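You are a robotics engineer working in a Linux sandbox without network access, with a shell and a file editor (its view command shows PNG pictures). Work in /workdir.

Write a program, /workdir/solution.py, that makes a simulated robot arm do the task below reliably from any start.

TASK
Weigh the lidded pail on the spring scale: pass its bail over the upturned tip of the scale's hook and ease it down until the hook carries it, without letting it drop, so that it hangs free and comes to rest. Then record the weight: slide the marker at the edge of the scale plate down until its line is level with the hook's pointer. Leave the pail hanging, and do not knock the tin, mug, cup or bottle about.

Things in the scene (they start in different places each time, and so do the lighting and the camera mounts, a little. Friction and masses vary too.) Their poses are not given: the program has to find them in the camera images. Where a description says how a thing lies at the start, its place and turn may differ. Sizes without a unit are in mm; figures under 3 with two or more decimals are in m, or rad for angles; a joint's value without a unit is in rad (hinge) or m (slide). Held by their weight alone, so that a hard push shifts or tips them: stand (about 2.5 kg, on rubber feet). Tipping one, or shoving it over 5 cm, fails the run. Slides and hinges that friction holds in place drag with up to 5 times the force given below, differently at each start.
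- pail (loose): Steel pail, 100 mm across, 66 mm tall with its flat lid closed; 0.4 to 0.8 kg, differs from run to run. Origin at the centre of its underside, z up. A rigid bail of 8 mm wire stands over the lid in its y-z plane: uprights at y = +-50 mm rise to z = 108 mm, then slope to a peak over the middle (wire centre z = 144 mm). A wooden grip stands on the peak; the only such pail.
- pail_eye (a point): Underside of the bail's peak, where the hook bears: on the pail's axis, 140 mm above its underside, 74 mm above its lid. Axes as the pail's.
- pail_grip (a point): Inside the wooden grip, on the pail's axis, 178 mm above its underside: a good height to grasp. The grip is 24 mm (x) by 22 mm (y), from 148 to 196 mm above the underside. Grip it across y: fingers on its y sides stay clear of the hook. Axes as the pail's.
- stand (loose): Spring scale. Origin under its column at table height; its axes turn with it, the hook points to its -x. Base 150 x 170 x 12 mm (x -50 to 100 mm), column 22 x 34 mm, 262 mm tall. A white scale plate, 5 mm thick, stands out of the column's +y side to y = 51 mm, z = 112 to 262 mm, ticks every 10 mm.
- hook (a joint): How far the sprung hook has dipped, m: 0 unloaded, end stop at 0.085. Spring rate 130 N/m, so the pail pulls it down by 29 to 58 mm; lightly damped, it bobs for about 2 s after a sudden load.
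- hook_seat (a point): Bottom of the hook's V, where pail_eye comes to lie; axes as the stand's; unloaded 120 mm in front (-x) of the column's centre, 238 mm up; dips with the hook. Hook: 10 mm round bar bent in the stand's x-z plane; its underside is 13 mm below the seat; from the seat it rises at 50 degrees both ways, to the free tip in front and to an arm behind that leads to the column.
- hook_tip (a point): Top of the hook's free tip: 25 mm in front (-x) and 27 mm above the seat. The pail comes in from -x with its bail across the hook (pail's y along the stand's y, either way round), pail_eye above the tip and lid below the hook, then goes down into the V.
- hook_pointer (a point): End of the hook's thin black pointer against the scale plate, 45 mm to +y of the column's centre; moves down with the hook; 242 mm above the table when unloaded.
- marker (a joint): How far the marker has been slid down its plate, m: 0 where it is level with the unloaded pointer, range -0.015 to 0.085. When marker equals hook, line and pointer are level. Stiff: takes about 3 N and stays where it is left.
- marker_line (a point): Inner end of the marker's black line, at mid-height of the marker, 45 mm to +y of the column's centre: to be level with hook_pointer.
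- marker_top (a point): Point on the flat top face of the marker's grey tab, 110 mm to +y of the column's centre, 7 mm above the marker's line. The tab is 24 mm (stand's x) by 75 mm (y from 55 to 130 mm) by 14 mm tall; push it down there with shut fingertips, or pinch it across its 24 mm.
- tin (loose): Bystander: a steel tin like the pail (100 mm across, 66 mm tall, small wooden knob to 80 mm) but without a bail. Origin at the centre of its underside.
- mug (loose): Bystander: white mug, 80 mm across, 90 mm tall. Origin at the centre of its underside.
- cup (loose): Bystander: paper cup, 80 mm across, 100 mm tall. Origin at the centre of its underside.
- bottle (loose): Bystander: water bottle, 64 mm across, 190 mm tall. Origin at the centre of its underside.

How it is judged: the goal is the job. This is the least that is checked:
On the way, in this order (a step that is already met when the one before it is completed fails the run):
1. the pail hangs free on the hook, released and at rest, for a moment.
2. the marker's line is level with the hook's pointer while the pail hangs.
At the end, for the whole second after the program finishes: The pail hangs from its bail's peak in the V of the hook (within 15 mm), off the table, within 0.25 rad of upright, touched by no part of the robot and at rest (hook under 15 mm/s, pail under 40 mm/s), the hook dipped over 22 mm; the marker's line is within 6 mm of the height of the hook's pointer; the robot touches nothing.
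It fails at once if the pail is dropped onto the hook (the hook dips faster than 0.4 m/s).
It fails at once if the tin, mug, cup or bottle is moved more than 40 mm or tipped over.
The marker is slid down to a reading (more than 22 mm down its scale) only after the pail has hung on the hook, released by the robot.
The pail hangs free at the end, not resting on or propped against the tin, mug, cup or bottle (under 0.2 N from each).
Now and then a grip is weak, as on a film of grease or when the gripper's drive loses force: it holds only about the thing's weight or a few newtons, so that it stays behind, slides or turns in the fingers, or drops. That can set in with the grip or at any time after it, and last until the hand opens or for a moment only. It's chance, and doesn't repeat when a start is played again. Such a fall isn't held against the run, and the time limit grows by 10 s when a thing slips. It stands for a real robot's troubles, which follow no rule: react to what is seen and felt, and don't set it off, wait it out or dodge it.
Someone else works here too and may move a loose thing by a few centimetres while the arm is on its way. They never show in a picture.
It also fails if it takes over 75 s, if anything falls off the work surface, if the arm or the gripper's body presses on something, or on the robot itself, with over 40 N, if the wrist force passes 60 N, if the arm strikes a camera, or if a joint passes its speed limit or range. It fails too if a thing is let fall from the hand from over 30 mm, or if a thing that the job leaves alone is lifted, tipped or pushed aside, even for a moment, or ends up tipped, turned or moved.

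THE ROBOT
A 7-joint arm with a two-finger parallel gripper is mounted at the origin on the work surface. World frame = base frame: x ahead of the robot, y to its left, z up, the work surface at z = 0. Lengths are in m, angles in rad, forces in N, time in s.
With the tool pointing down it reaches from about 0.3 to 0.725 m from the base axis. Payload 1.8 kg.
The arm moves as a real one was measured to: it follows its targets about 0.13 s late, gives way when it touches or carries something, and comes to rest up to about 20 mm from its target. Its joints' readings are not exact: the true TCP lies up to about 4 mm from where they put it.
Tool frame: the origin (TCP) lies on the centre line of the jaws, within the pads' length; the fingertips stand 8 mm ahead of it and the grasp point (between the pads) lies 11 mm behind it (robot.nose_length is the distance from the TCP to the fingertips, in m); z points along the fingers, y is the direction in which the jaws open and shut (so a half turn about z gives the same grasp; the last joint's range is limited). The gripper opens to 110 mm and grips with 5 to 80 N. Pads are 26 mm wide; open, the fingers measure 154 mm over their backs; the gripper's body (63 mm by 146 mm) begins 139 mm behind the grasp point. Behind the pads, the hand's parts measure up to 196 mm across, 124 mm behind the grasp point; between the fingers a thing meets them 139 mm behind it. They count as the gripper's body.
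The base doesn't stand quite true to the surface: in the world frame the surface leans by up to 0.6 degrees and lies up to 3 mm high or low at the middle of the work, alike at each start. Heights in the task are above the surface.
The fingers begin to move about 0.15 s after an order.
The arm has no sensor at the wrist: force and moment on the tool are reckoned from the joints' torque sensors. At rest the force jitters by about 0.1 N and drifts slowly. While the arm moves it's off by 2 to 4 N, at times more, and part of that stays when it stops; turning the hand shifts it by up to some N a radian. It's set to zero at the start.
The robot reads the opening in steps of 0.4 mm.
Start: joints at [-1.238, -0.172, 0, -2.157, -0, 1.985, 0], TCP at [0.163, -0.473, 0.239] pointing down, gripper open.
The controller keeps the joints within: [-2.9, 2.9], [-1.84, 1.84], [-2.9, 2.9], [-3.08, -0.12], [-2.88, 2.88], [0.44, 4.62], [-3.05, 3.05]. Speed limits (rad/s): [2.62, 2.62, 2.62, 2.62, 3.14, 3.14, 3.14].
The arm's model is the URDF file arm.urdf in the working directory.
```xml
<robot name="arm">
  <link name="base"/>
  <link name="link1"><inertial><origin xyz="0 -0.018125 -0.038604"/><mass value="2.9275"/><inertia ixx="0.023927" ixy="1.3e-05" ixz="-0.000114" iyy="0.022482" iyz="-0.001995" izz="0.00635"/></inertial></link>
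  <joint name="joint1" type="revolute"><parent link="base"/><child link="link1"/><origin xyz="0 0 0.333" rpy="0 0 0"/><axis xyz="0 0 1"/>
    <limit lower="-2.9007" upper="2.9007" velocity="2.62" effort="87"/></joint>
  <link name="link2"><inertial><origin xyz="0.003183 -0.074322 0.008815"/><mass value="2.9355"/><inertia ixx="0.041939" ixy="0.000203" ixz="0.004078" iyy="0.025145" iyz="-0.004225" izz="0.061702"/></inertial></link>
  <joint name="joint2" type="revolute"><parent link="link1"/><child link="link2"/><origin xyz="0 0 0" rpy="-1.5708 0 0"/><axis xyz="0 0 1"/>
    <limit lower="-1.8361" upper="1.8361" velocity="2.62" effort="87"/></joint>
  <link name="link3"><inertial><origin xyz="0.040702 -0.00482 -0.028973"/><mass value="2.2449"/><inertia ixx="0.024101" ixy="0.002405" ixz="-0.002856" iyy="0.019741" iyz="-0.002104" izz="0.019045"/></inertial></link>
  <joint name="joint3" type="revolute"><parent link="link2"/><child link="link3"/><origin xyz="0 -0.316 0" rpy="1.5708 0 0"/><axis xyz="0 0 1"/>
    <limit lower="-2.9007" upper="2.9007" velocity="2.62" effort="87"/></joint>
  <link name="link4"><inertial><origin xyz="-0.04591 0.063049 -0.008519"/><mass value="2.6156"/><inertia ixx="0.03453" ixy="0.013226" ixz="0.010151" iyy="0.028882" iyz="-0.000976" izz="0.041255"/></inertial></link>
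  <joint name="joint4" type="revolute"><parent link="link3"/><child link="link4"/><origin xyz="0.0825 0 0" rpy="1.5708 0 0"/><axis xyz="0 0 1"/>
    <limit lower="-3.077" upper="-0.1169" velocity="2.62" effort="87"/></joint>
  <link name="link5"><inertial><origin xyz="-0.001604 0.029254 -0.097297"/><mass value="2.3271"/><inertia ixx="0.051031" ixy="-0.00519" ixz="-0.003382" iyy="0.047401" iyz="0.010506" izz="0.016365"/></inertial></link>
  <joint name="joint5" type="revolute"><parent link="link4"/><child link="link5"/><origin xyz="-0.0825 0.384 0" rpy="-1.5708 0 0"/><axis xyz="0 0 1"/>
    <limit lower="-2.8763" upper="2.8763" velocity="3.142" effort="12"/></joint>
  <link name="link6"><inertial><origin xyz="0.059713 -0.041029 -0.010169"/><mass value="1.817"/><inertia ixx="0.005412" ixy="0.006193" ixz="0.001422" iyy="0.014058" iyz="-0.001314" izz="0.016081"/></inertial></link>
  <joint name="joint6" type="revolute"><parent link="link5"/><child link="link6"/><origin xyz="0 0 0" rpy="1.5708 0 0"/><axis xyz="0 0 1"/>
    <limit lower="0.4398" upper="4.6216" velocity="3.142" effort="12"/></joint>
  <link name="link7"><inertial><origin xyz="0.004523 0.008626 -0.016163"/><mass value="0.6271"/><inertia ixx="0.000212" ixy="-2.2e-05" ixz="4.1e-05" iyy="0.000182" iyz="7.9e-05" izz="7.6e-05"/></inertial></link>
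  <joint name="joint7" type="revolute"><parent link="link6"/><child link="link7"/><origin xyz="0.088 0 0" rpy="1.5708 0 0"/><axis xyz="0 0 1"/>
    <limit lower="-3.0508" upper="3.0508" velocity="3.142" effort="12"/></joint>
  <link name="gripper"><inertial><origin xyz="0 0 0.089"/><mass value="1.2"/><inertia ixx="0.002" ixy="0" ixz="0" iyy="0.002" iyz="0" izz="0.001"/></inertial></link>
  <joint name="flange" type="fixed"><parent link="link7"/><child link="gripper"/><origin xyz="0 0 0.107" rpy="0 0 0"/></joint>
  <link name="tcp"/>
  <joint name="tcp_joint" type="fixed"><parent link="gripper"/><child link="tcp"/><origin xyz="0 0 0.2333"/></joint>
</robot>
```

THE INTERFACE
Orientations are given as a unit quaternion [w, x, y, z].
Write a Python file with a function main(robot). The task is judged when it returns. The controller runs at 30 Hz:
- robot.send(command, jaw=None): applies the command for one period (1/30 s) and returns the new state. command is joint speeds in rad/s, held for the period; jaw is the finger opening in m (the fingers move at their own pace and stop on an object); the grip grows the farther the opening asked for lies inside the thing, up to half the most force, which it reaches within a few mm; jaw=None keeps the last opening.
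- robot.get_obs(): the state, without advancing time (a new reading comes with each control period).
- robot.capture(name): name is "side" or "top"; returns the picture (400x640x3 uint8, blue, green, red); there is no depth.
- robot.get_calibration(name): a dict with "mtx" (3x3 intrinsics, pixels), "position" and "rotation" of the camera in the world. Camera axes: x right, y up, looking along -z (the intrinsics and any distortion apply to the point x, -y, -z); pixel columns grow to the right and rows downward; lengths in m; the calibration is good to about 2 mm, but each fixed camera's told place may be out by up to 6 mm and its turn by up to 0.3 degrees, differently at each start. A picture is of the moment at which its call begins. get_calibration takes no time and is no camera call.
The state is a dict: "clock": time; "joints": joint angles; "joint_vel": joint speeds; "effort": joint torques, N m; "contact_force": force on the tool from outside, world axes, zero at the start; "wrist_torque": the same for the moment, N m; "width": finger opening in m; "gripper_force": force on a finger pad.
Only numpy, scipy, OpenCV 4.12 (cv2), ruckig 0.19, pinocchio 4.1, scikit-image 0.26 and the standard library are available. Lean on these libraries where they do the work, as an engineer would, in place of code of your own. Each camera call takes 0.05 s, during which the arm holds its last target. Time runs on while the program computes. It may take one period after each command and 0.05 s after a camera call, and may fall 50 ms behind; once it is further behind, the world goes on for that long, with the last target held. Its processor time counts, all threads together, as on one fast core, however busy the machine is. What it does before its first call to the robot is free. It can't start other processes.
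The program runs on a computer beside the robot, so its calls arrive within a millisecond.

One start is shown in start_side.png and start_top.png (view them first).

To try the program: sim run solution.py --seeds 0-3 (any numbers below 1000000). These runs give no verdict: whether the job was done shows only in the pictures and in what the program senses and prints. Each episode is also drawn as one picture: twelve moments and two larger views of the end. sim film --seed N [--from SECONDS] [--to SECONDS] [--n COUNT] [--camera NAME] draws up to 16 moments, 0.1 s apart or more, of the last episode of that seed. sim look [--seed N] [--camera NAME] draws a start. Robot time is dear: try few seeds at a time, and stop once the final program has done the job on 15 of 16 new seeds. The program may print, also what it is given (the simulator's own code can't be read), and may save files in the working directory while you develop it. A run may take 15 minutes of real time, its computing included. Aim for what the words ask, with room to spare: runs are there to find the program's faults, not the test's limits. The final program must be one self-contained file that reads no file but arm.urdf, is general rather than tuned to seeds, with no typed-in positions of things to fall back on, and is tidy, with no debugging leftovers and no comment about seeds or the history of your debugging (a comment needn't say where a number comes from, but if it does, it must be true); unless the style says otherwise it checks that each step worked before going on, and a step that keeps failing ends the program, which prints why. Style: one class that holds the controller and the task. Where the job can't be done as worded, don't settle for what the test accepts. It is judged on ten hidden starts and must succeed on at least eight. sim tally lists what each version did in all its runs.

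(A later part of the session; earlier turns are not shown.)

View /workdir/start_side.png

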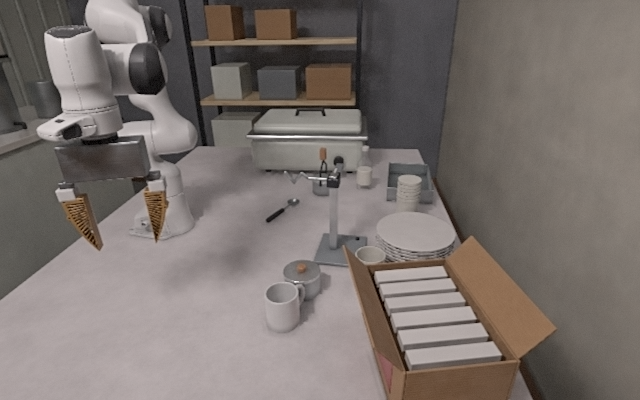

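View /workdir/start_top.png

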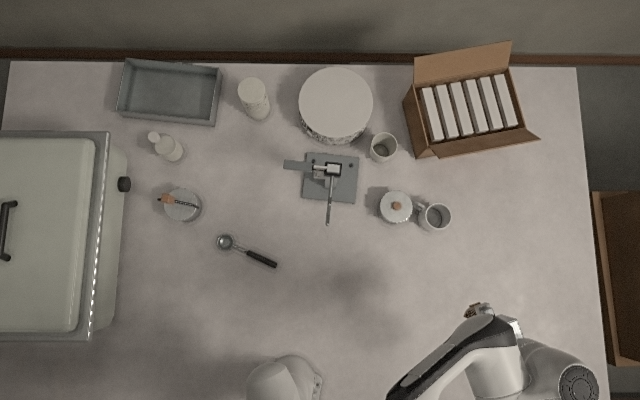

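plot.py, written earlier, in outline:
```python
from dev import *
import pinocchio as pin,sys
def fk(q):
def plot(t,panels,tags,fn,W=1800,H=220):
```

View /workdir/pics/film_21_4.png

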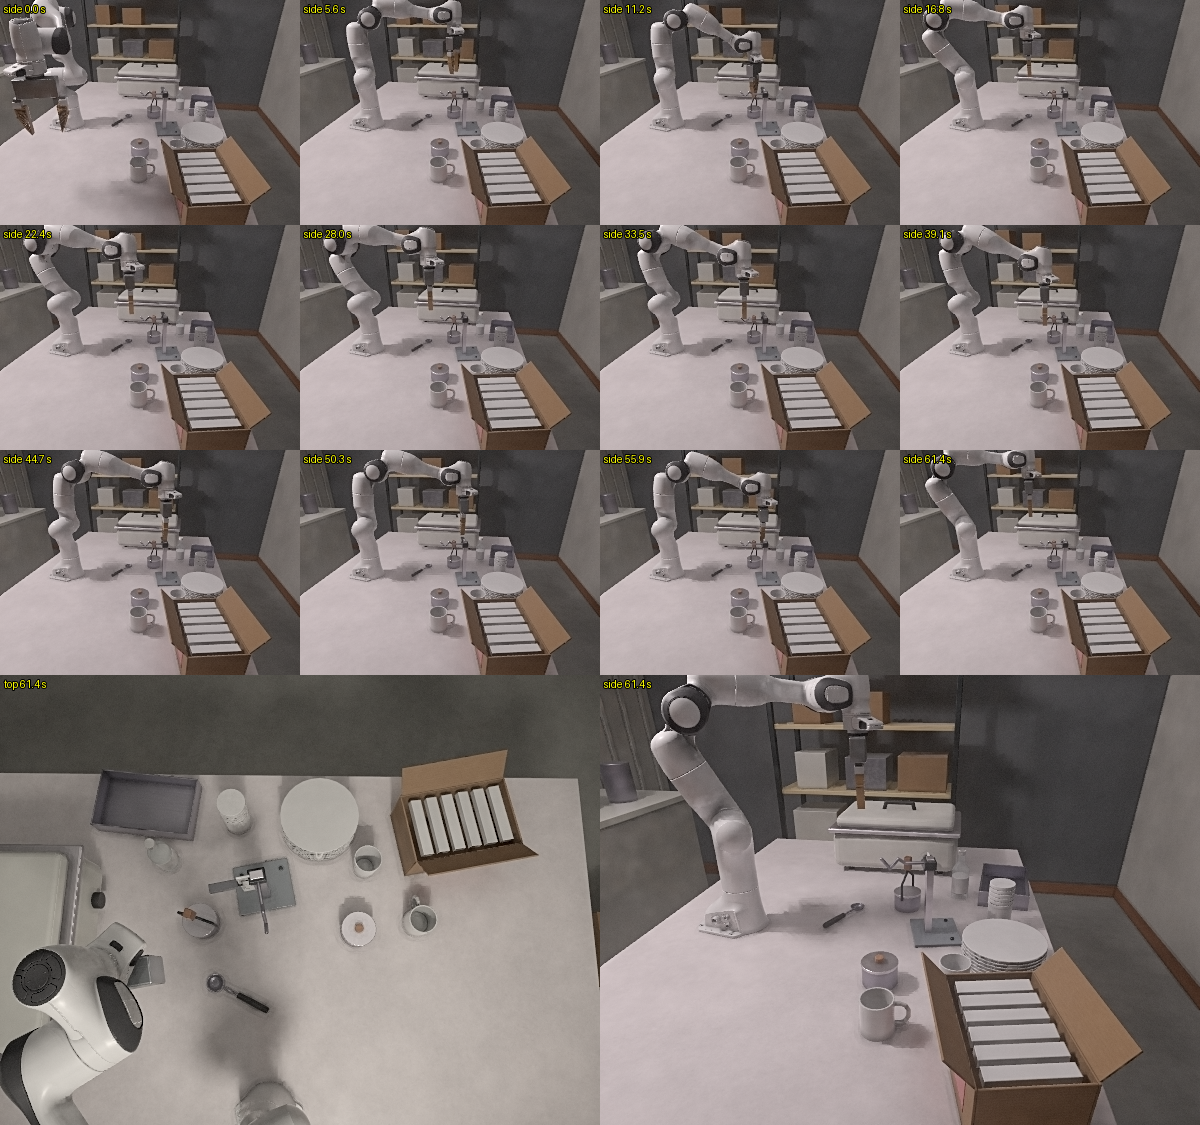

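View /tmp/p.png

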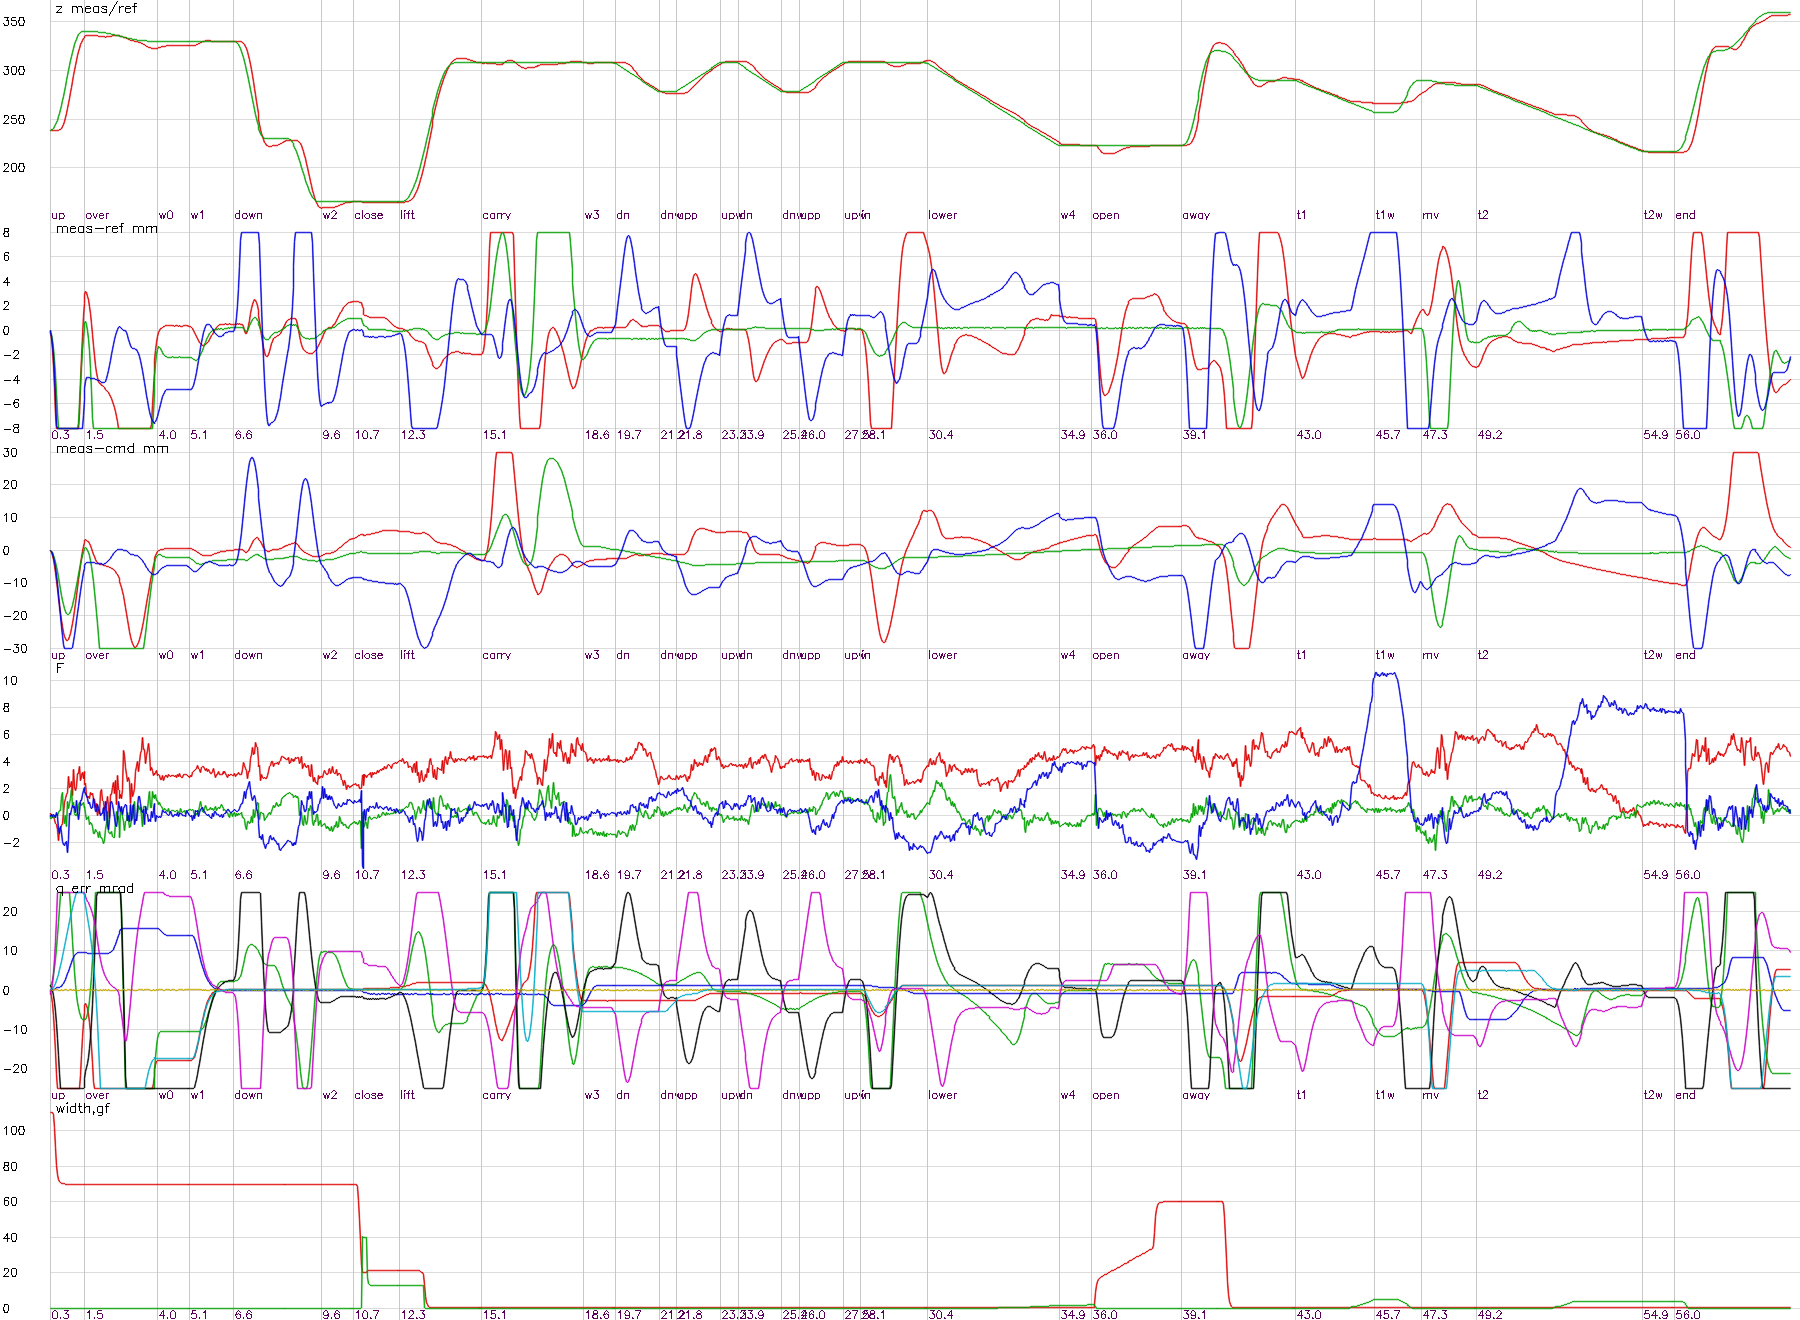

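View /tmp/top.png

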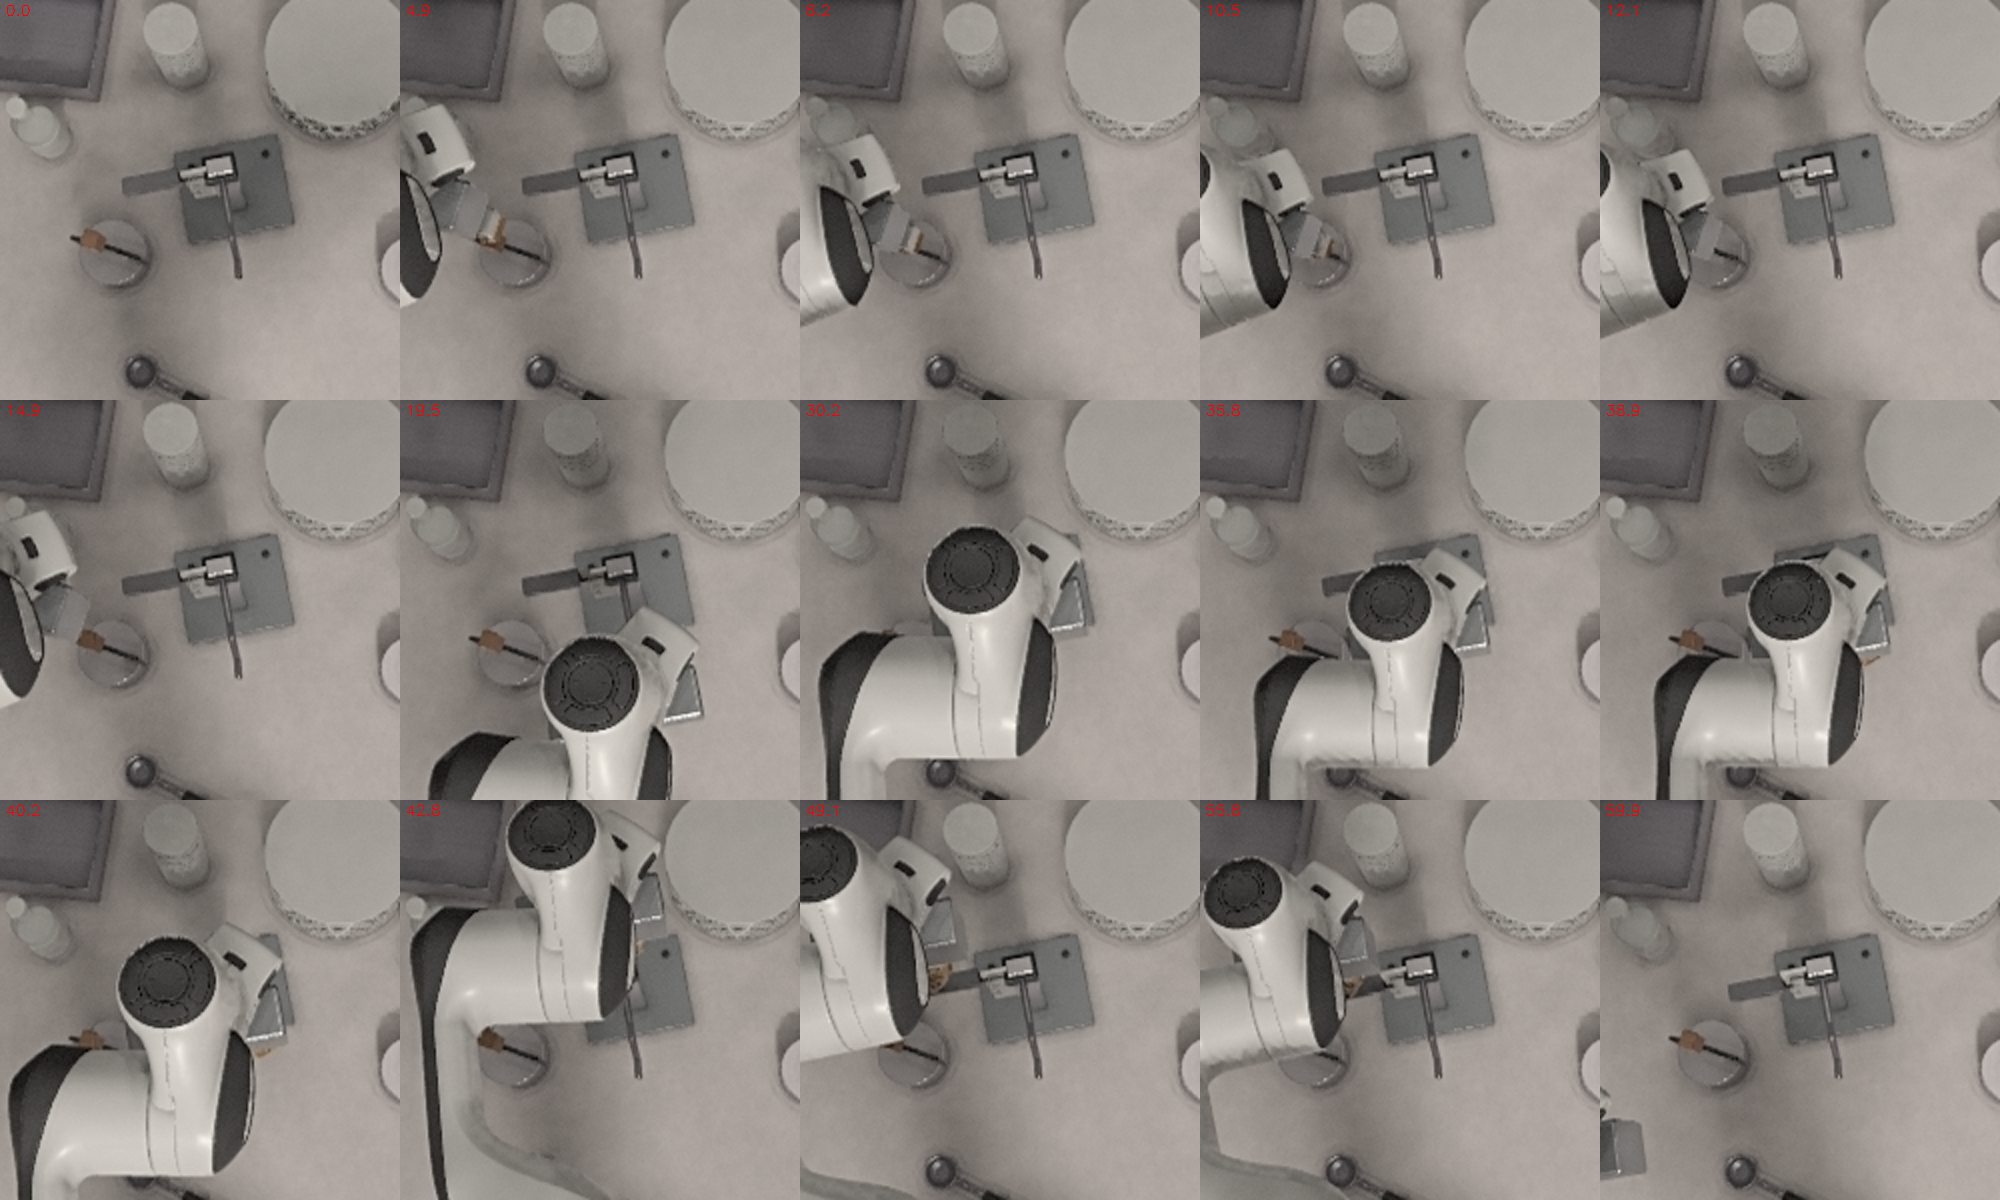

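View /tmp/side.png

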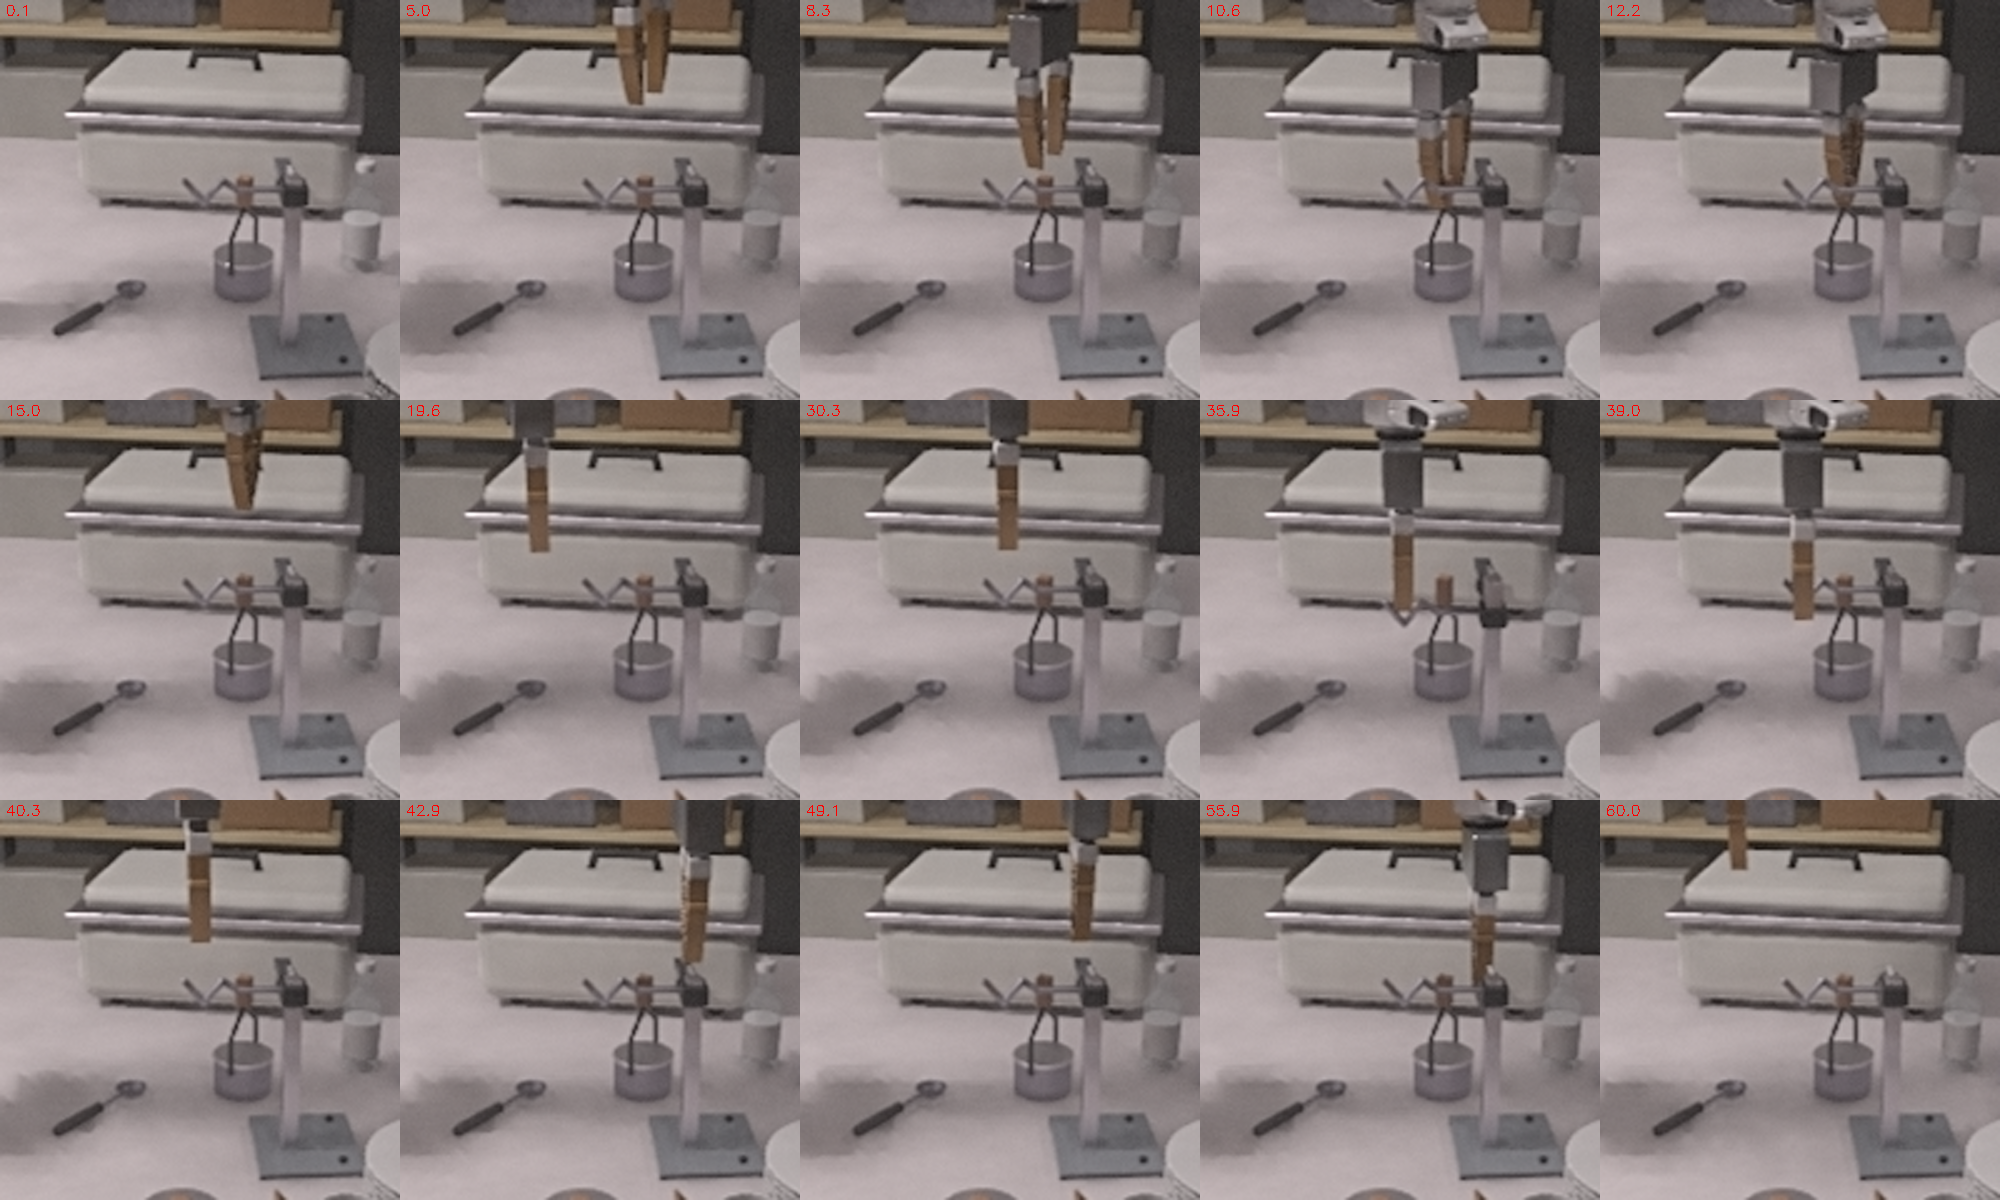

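```bash
cd /workdir; cat > ident.py <<'E'
from plot import *
np.set_printoptions(precision=3,suppress=True,linewidth=200)
D=pickle.load(open('logs/0eb662.pkl','rb'));L=D['log']
t=np.array([l['clock'] for l in L]);q=np.array([l['joints'] for l in L]);qc=np.array([l['x'][3] for l in L]);v=np.array([l['joint_vel'] for l in L]);tag=[l['x'][0] for l in L]
F=np.array([l['contact_force'] for l in L]);tau=np.array([l['effort'] for l in L]);M=np.array([l['wrist_torque'] for l in L])
vv=np.gradient(q,t,axis=0);acc=np.gradient(vv,t,axis=0)
free=np.array([g not in('lower','w4','t1','t1w','t2','t2w','close','open','end') for g in tag])
ims=[]
for j in range(7):
    e=qc[:,j]-q[:,j];k=free&(np.abs(vv[:,j])>.01)
    A=np.c_[vv[k,j],np.sign(vv[k,j]),acc[k,j],np.ones(k.sum())]
    c=np.linalg.lstsq(A,e[k],rcond=None)[0];print(j,k.sum(),c*1e3,np.std(A@c-e[k])*1e3)
    im=np.full((400,450,3),255,np.uint8);cv2.line(im,(0,200),(450,200),(200,200,200));cv2.line(im,(225,0),(225,400),(200,200,200))
    cv2.polylines(im,[np.c_[225+vv[free,j]*1000,200-e[free]*4000].astype(np.int32)],False,(0,0,200),1,cv2.LINE_AA);ims.append(im)
ims.append(im*0);cv2.imwrite('/tmp/a.png',np.vstack([np.hstack(ims[:4]),np.hstack(ims[4:])]))
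g=np.array([pin.rnea(m,dd,q[i],vv[i],0*acc[i]).copy() for i in range(len(q))])
r=tau-g;r-=r[0]
J=np.array([pin.computeFrameJacobian(m,dd,x,fid,pin.LOCAL_WORLD_ALIGNED) for x in q])
Fz=-np.einsum('ij,ij->i',J[:,2],r)/np.einsum('ij,ij->i',J[:,2],J[:,2])
Fz2=np.einsum('ij,ij->i',J[:,2],np.einsum('ikj,ik->ij',J,np.c_[F,M]))/np.einsum('ij,ij->i',J[:,2],J[:,2])
plot(t,[('res',r),('Fz',np.c_[F[:,2],Fz,Fz2]),('M',M),('gf',np.clip([l['gripper_force'] for l in L],0,6)),('v',np.clip(v,-.05,.05))],tag,'/tmp/p.png')
for i in range(len(L)):
    if 10.7<t[i]<11.4 or 13<t[i]<13.4 or 44.5<t[i]<45.2 or 51.8<t[i]<52.6: print('%.2f'%t[i],tag[i],L[i]['width'],'%.2f'%L[i]['gripper_force'],F[i],fk(q[i]).translation*1e3)
E
python3 ident.py
```

View /tmp/a.png

View /tmp/p.png

```text
0 283 [126.522  14.497   8.931   0.347] 5.535229166828522
1 429 [192.067  14.712  21.68   -6.961] 10.015654471189
2 66 [177.169   3.433  14.063  -7.284] 8.970127137006475
3 640 [193.329  14.46   14.545   0.001] 13.019074109343943
4 0 [0. 0. 0. 0.] nan
5 512 [146.441  14.142  10.332  -6.297] 9.062469672569685
6 257 [116.93   19.335   7.77    1.099] 3.3157111362270406
10.73 close 0.06984 0.00 [ 2.39  -0.556  1.047] [520.31  209.68  164.991]
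10.77 close 0.06984 0.00 [ 2.208 -0.517  0.997] [520.311 209.665 164.993]
10.80 close 0.0684 0.00 [ 2.243 -0.642  1.054] [520.325 209.706 165.02 ]
10.83 close 0.060840000000000005 0.00 [ 2.312 -0.577  1.047] [520.319 209.66  164.99 ]
10.87 close 0.05004 0.00 [ 1.989 -0.381  1.2  ] [520.303 209.678 164.969]
10.90 close 0.0378 0.00 [ 2.008 -0.39   1.004] [520.302 209.695 164.981]
10.93 close 0.024480000000000002 0.45 [ 1.998 -2.432  1.894] [520.266 209.645 165.003]
10.97 close 0.02016 40.07 [ 2.939  0.202 -3.699] [519.931 209.302 164.937]
11.00 close 0.02016 40.00 [ 3.032  0.353 -3.851] [519.744 209.22  164.735]
11.03 close 0.02016 40.00 [ 2.247 -0.87  -0.303] [519.278 209.134 164.527]
11.07 close 0.02016 40.00 [ 3.081 -0.711  0.481] [519.194 209.081 164.493]
11.10 close 0.02016 40.00 [ 2.989 -0.389 -0.377] [519.202 209.042 164.49 ]
11.13 close 0.0198 40.00 [ 2.792 -0.591  0.374] [519.224 208.988 164.485]
11.17 close 0.021240000000000002 17.10 [ 2.937 -0.93   0.541] [519.098 208.896 164.443]
11.20 close 0.021240000000000002 13.76 [ 3.06  -0.108  0.31 ] [519.086 208.788 164.457]
11.23 close 0.021240000000000002 13.02 [ 3.041 -0.028  0.664] [519.064 208.782 164.425]
11.27 close 0.021240000000000002 12.84 [ 3.178 -0.232  0.661] [519.067 208.81  164.439]
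11.30 close 0.021240000000000002 12.79 [ 2.844 -0.246  0.648] [519.053 208.804 164.424]
11.33 close 0.021240000000000002 12.78 [ 3.176 -0.207  0.698] [519.07  208.781 164.44 ]
11.37 close 0.021240000000000002 12.77 [ 3.024 -0.16   0.72 ] [519.064 208.797 164.455]
13.03 lift 0.0198 12.75 [ 2.77   0.635 -1.846] [517.009 208.826 195.206]
13.07 lift 0.01872 12.69 [ 2.508  1.142 -1.367] [516.986 208.808 199.376]
13.10 lift 0.01332 0.07 [ 2.696  0.53  -0.405] [516.936 208.782 203.7  ]
13.13 lift 0.0064800000000000005 0.00 [ 3.027  0.358 -0.101] [516.803 208.708 208.311]
13.17 lift 0.0032400000000000003 0.00 [2.846 0.824 0.595] [516.574 208.671 213.101]
13.20 lift 0.0018000000000000002 0.00 [3.472 1.225 1.129] [516.349 208.57  218.053]
13.23 lift 0.00072 0.00 [3.228 0.817 0.857] [516.141 208.487 223.107]
13.27 lift 0.00036 0.00 [4.021 0.6   1.263] [515.936 208.365 228.19 ]
13.30 lift 0.00036 0.00 [4.25  0.567 0.94 ] [515.746 208.336 233.307]
13.33 lift 0.00036 0.00 [3.749 1.08  0.564] [515.555 208.233 238.335]
13.37 lift 0.00036 0.00 [3.729 0.575 0.409] [515.38  208.157 243.298]
44.53 t1 0.00036 0.00 [4.888 0.927 0.163] [603.249  24.999 272.297]
44.57 t1 0.00036 0.00 [4.684 1.205 0.562] [603.222  25.016 271.885]
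44.60 t1 0.00036 0.00 [4.853 0.951 0.956] [603.193  25.023 271.491]
44.63 t1 0.00036 0.00 [4.939 1.161 0.793] [603.186  25.013 271.112]
44.67 t1 0.00036 0.00 [5.046 1.088 0.723] [603.172  25.015 270.727]
44.70 t1 0.00036 0.00 [4.909 0.998 0.587] [603.147  25.004 270.337]
44.73 t1 0.00036 0.00 [4.782 0.949 0.553] [603.136  25.009 269.974]
44.77 t1 0.00036 0.00 [5.1   0.831 0.532] [603.098  25.005 269.585]
44.80 t1 0.00036 0.00 [4.922 0.77  0.401] [603.088  24.989 269.19 ]
44.83 t1 0.00036 0.00 [5.117 0.793 0.482] [603.054  25.01  268.79 ]
44.87 t1 0.00036 0.36 [4.54  0.535 1.213] [603.026  24.998 268.412]
44.90 t1 0.00036 0.86 [4.259 0.873 2.05 ] [603.121  25.    268.154]
44.93 t1 0.00036 1.01 [3.765 0.898 2.462] [603.219  25.01  268.086]
44.97 t1 0.00036 0.97 [3.761 1.    2.509] [603.247  25.011 268.106]
45.00 t1 0.00036 0.98 [3.705 1.031 2.387] [603.234  25.019 268.071]
45.03 t1 0.00036 1.00 [3.62  1.094 2.428] [603.242  24.976 268.071]
45.07 t1 0.00036 1.06 [3.69  0.932 2.492] [603.247  25.02  268.017]
45.10 t1 0.00036 1.21 [3.561 1.07  3.001] [603.275  24.991 267.975]
45.13 t1 0.00036 1.41 [3.635 0.824 3.116] [603.294  25.044 267.855]
45.17 t1 0.00036 1.63 [3.502 0.804 3.385] [603.325  25.004 267.77 ]
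51.83 t2 0.00036 0.00 [ 5.907 -0.039 -0.211] [579.665 132.327 255.618]
51.87 t2 0.00036 0.48 [ 5.832 -0.102  0.456] [579.667 132.307 255.258]
51.90 t2 0.00036 0.87 [ 5.623 -0.016  1.408] [579.759 132.349 255.056]
51.93 t2 0.00036 0.96 [ 5.408 -0.01   1.689] [579.831 132.383 255.005]
51.97 t2 0.00036 0.93 [5.245 0.034 1.882] [579.826 132.382 254.974]
52.00 t2 0.00036 0.95 [5.245 0.141 1.915] [579.833 132.397 254.98 ]
52.03 t2 0.00036 0.99 [ 5.297 -0.066  2.081] [579.837 132.359 254.95 ]
52.07 t2 0.00036 1.07 [ 5.307 -0.135  2.298] [579.856 132.36  254.893]
52.10 t2 0.00036 1.22 [5.177 0.089 2.698] [579.863 132.411 254.805]
52.13 t2 0.00036 1.42 [5.036 0.031 2.85 ] [579.908 132.385 254.734]
52.17 t2 0.00036 1.63 [4.806 0.011 3.292] [579.936 132.426 254.635]
52.20 t2 0.00036 1.82 [4.909 0.184 3.558] [579.949 132.411 254.492]
52.23 t2 0.00036 2.01 [4.627 0.186 4.055] [579.997 132.406 254.412]
52.27 t2 0.00036 2.19 [4.404 0.137 4.518] [580.007 132.398 254.293]
52.30 t2 0.00036 2.37 [ 4.527 -0.267  4.832] [580.039 132.442 254.23 ]
52.33 t2 0.00036 2.57 [ 4.176 -0.043  5.241] [580.073 132.443 254.14 ]
52.37 t2 0.00036 2.78 [ 3.798 -0.436  5.766] [580.079 132.462 254.009]
52.40 t2 0.00036 3.01 [ 4.027 -0.09   6.017] [580.122 132.481 253.922]
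52.43 t2 0.00036 3.25 [ 3.765 -0.135  6.601] [580.153 132.461 253.826]
52.47 t2 0.00036 3.48 [ 3.541 -0.212  6.945] [580.182 132.457 253.687]
52.50 t2 0.00036 3.49 [ 3.685 -0.332  7.039] [580.194 132.491 253.604]
52.53 t2 0.00036 3.50 [ 3.582 -0.279  6.763] [580.191 132.49  253.415]
52.57 t2 0.00036 3.51 [ 3.309 -0.353  6.976] [580.178 132.509 253.127]
numpy/_core/_methods.py:222: RuntimeWarning: Degrees of freedom <= 0 for slice
  ret = _var(a, axis=axis, dtype=dtype, out=out, ddof=ddof,
numpy/_core/_methods.py:180: RuntimeWarning: invalid value encountered in divide
  arrmean = um.true_divide(arrmean, div, out=arrmean,
numpy/_core/_methods.py:214: RuntimeWarning: invalid value encountered in scalar divide
  ret = ret.dtype.type(ret / rcount)
```

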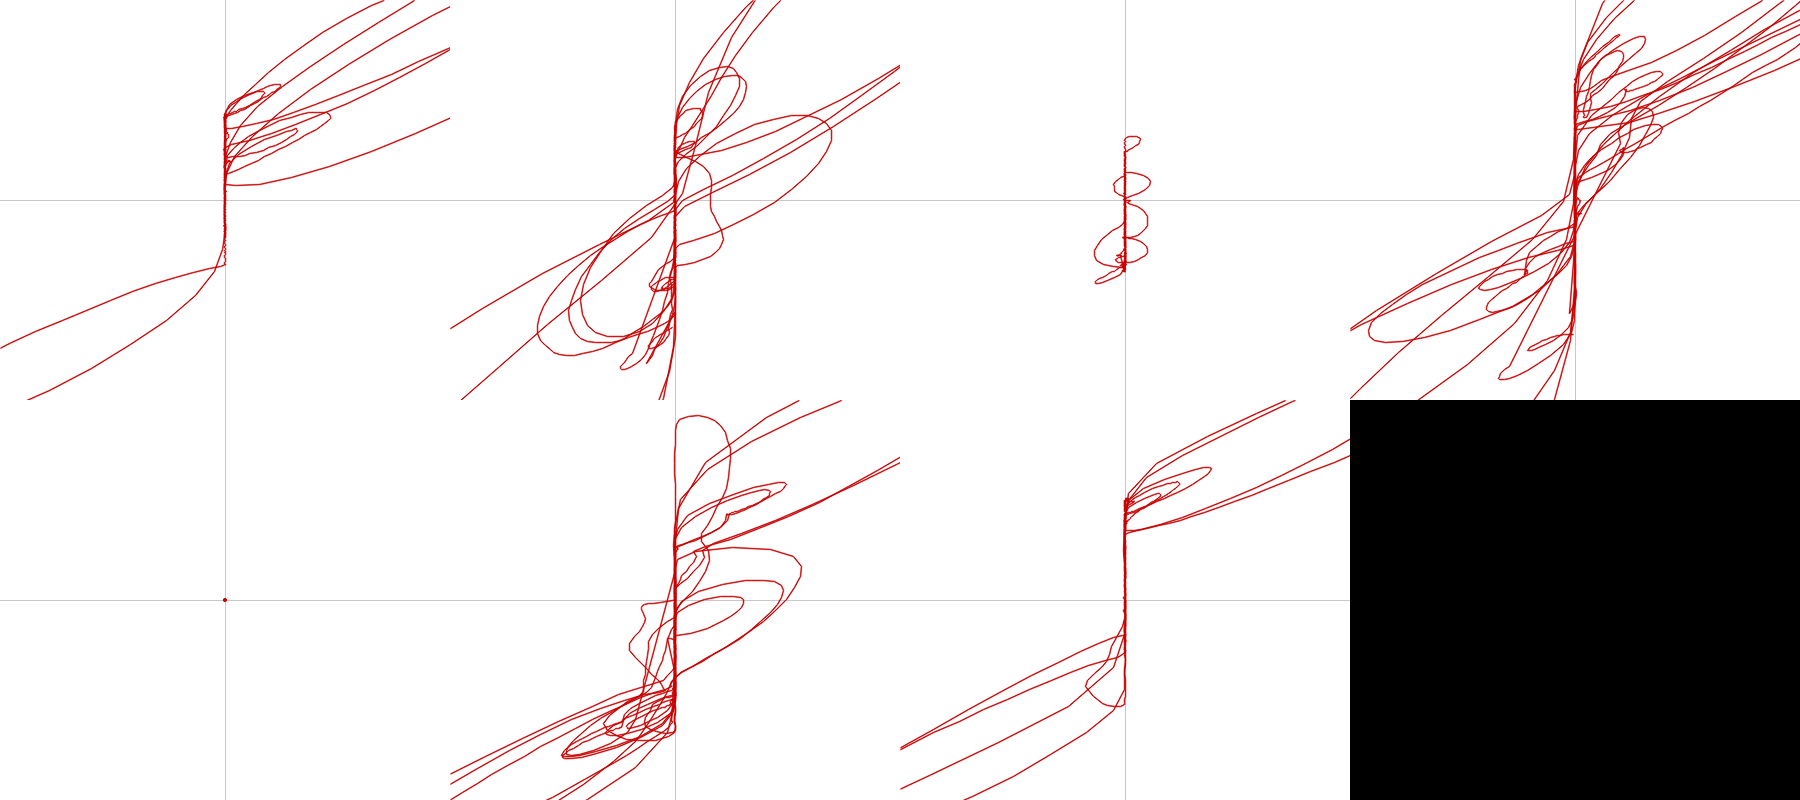

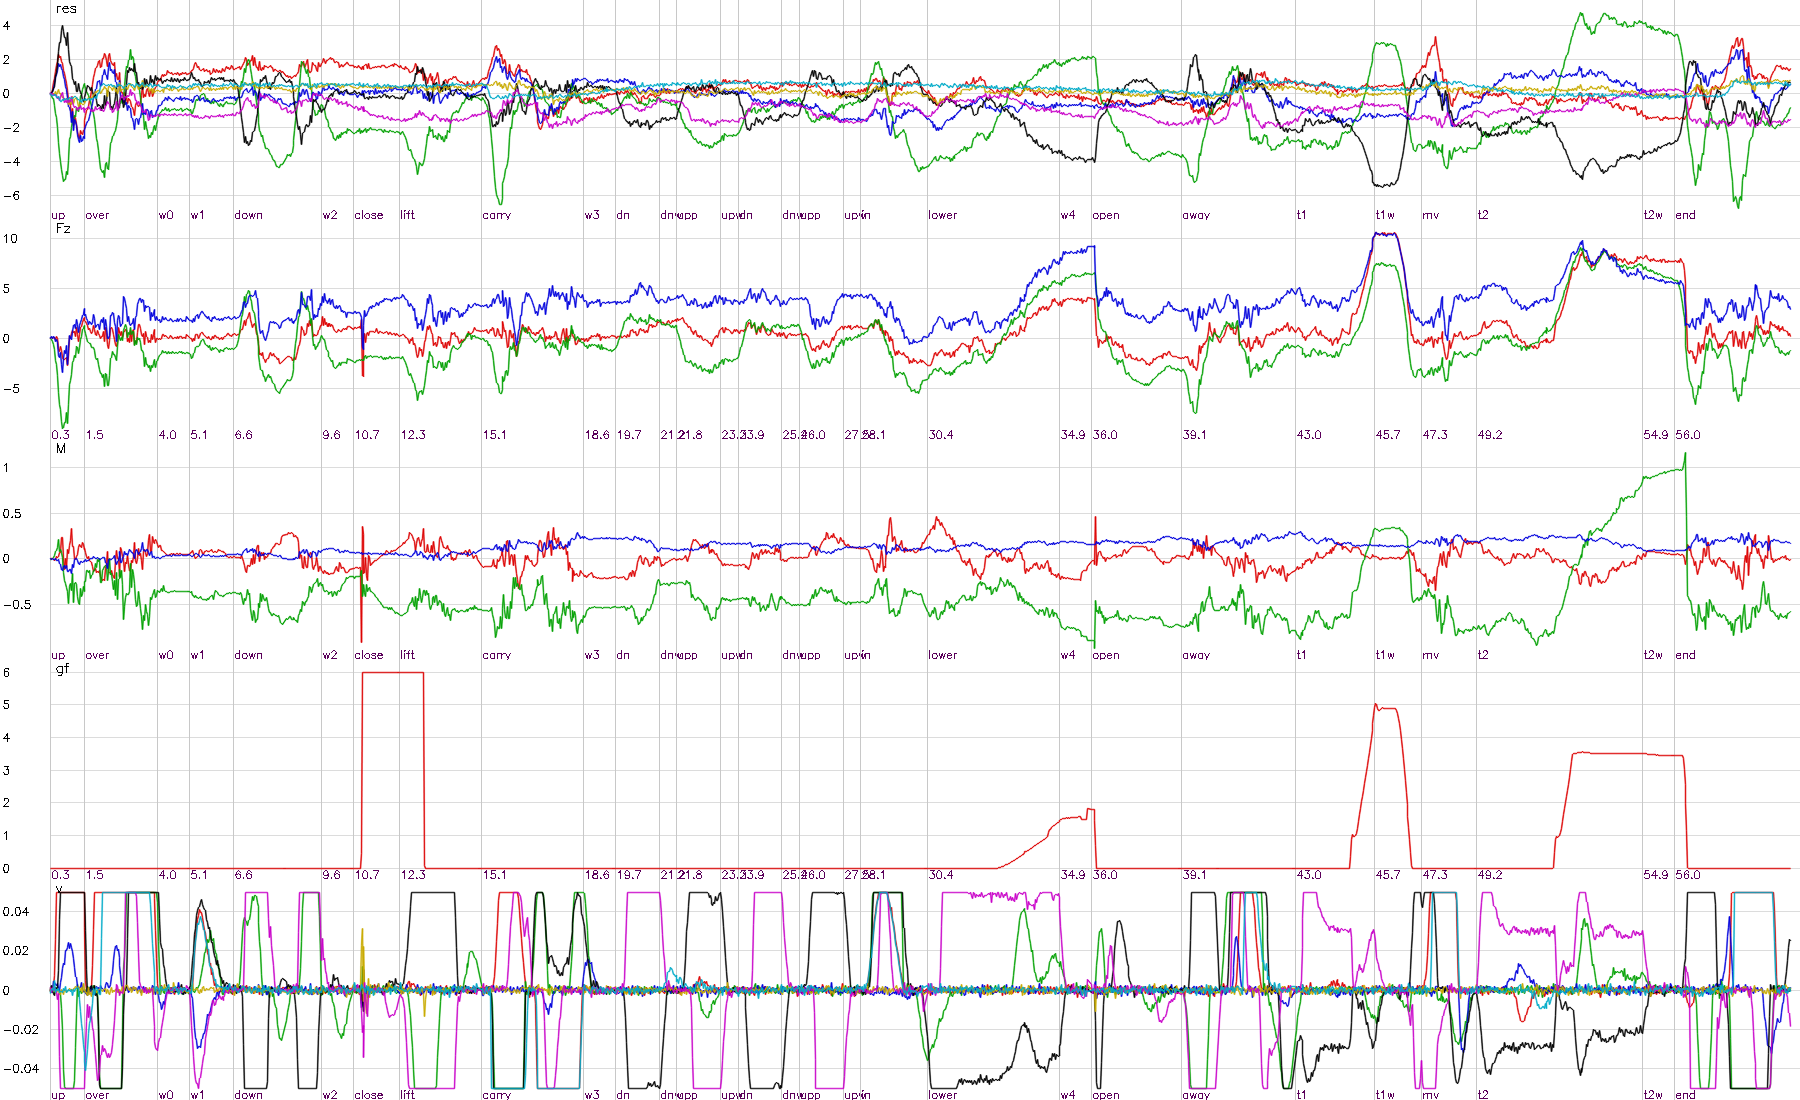

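```bash
cd /workdir; cat > tune.py <<'E'
from plot import *
from scipy.optimize import least_squares
np.set_printoptions(precision=3,suppress=True,linewidth=200)
D=pickle.load(open('logs/0eb662.pkl','rb'));L=[l for l in D['log'] if l['clock']<32]
t=np.array([l['clock'] for l in L]);q=np.array([l['joints'] for l in L]);qc=np.array([l['x'][3] for l in L])
def sim(P):  # rows: delay, D, I, f, off ; columns: cases
    h=1/240;T=np.arange(t[0],t[-1],h);n=P.shape[1];js=np.arange(n)%7
    U=np.array([np.interp(T-P[0,k],t,qc[:,js[k]]) for k in range(n)]).T
    x=q[0][js].copy();v=0*x;X=[]
    for u in U:
        a=P[2]*v+h*(u-x-P[4]);v=np.sign(a)*np.maximum(np.abs(a)-h*P[3],0)/(P[2]+h*P[1]);x=x+h*v;X.append(x)
    X=np.array(X);return np.array([np.interp(t,T,X[:,k]) for k in range(n)]).T
P=np.tile(np.array([[.02,.13,.008,.015,0]]).T,(1,7));S=np.array([.003,.003,.0005,.0005,.0005])
for it in range(12):
    B=np.hstack([P]+[P+np.eye(5)[:,k:k+1]*S[k] for k in range(5)]);X=sim(B).reshape(len(t),6,7)
    for j in range(7):
        J=(X[:,1:,j]-X[:,:1,j]);P[:,j]+=.7*S*np.linalg.solve(J.T@J+1e-6*np.eye(5),J.T@(q[:,j]-X[:,0,j]))
    P[:4]=np.maximum(P[:4],1e-4)
print(P*1e3);print(np.std(sim(P)-q,0)*1e3)
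E
python3 tune.py
```

```text
[[  0.1    65.873  29.126  24.325  20.      0.1     0.1  ]
 [135.198 144.472 130.705 177.122 130.    185.663 256.271]
 [ 10.025  11.02    9.501   9.659   8.     21.589  29.893]
 [ 19.116  13.594  14.096  15.092  15.     23.456  20.644]
 [  0.083  -5.929  -1.609   2.569   0.     -5.242   1.789]]
[ 4.454  8.659  4.608 10.354  0.017 10.55  21.559]
```

```bash
cd /workdir; cat > tune2.py <<'E'
import numpy as np, itertools
np.set_printoptions(precision=2,suppress=True,linewidth=200)
DT=1/30
def mj(d,T):
    u=np.arange(1,int(T/DT)+1)*DT/T;return d*u**3*(10-15*u+6*u*u)
segs=[mj(.8,2),np.zeros(25),mj(-.2,1.4),np.zeros(25),mj(.03,1.4),np.zeros(25),np.arange(60)*-.001,np.zeros(25),mj(.4,1.3),np.zeros(25)]
ref=[];ends=[];b=0
for s in segs:
    ref+=list(b+s);b=ref[-1];ends.append(len(ref)-1)
ref=np.array(ref)
PL=np.array(list(itertools.product((.125,.18),(.007,.02),(.009,.015,.022),(-.008,.008)))).T
G=np.array(list(itertools.product((0,.5,1,1.5),(1,2,3,4.5),(0,.008,.012),(0,.003,.006),(4,5,6),(0,.05,.1)))).T
kp,ki,ff,fe,dl,kd=[g[:,None] for g in G];dl=dl.astype(int)
x=np.zeros((G.shape[1],PL.shape[1]))-PL[3];v=0*x;I=0*x+PL[3];u=0*x;up=0*x;E=[];h=DT/6;x+=PL[3];up+=PL[3]
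for k in range(len(ref)):
    r=ref[np.maximum(k-dl,0)];vr=(ref[np.maximum(k-dl+1,0)]-ref[np.maximum(k-dl-1,0)])/2/DT;e=r-x;E.append(e)
    vref=(ref[k]-ref[max(k-1,0)])/DT
    I=I+ki*DT*e
    u=ref[k]+I+kp*e+kd*(vr-v)+ff*np.tanh(vref/.01)+fe*np.tanh(e/.002)
    for i in range(6):
        uu=up if i<4 else u
        a=PL[1]*v+h*(uu-x-PL[3]);v=np.sign(a)*np.maximum(np.abs(a)-h*PL[2],0)/(PL[1]+h*PL[0]);x=x+h*v
    up=u
E=np.abs(np.array(E))*1e3
rms=np.sqrt((E**2).mean((0,2)));fin=np.mean([E[k-8:k].mean(0) for k in ends[1::2]],0)
c=rms+2*fin.mean(1)+fin.max(1)
for k in np.argsort(c)[:14]:print(G[:,k]*[1,1,1e3,1e3,1,1],'%.2f %.2f %.2f'%(rms[k],fin[k].mean(),fin[k].max()))
k=np.where((G.T==[0,2,0,0,4,0]).all(1))[0][0];print('old',rms[k],fin[k].mean(),fin[k].max())
E
python3 tune2.py
```

```text
[1.5 4.5 0.  6.  6.  0. ] 3.49 1.06 1.47
[1.5  4.5  0.   6.   6.   0.05] 3.45 1.14 1.69
[1.5 4.5 0.  6.  6.  0.1] 3.41 1.13 1.76
[1.5 4.5 8.  6.  6.  0. ] 2.94 1.30 2.05
[1.   4.5  0.   6.   6.   0.05] 3.93 1.21 1.68
[1.  4.5 0.  6.  6.  0.1] 3.89 1.25 1.69
[1.  4.5 8.  6.  6.  0. ] 3.36 1.38 1.95
[1.5  4.5  0.   3.   6.   0.05] 3.90 1.35 1.75
[1.5 4.5 0.  3.  6.  0.1] 3.86 1.38 1.80
[ 1.5  4.5 12.   6.   6.   0. ] 2.82 1.57 2.48
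[1.   4.5  8.   6.   6.   0.05] 3.28 1.49 2.27
[1.5  4.5  8.   6.   6.   0.05] 2.91 1.50 2.66
[1.5 4.5 8.  3.  6.  0. ] 3.38 1.48 2.27
[1.  4.5 8.  3.  6.  0. ] 3.89 1.41 1.94
old 19.210182552913206 10.205386559112933 18.940388852789532
```

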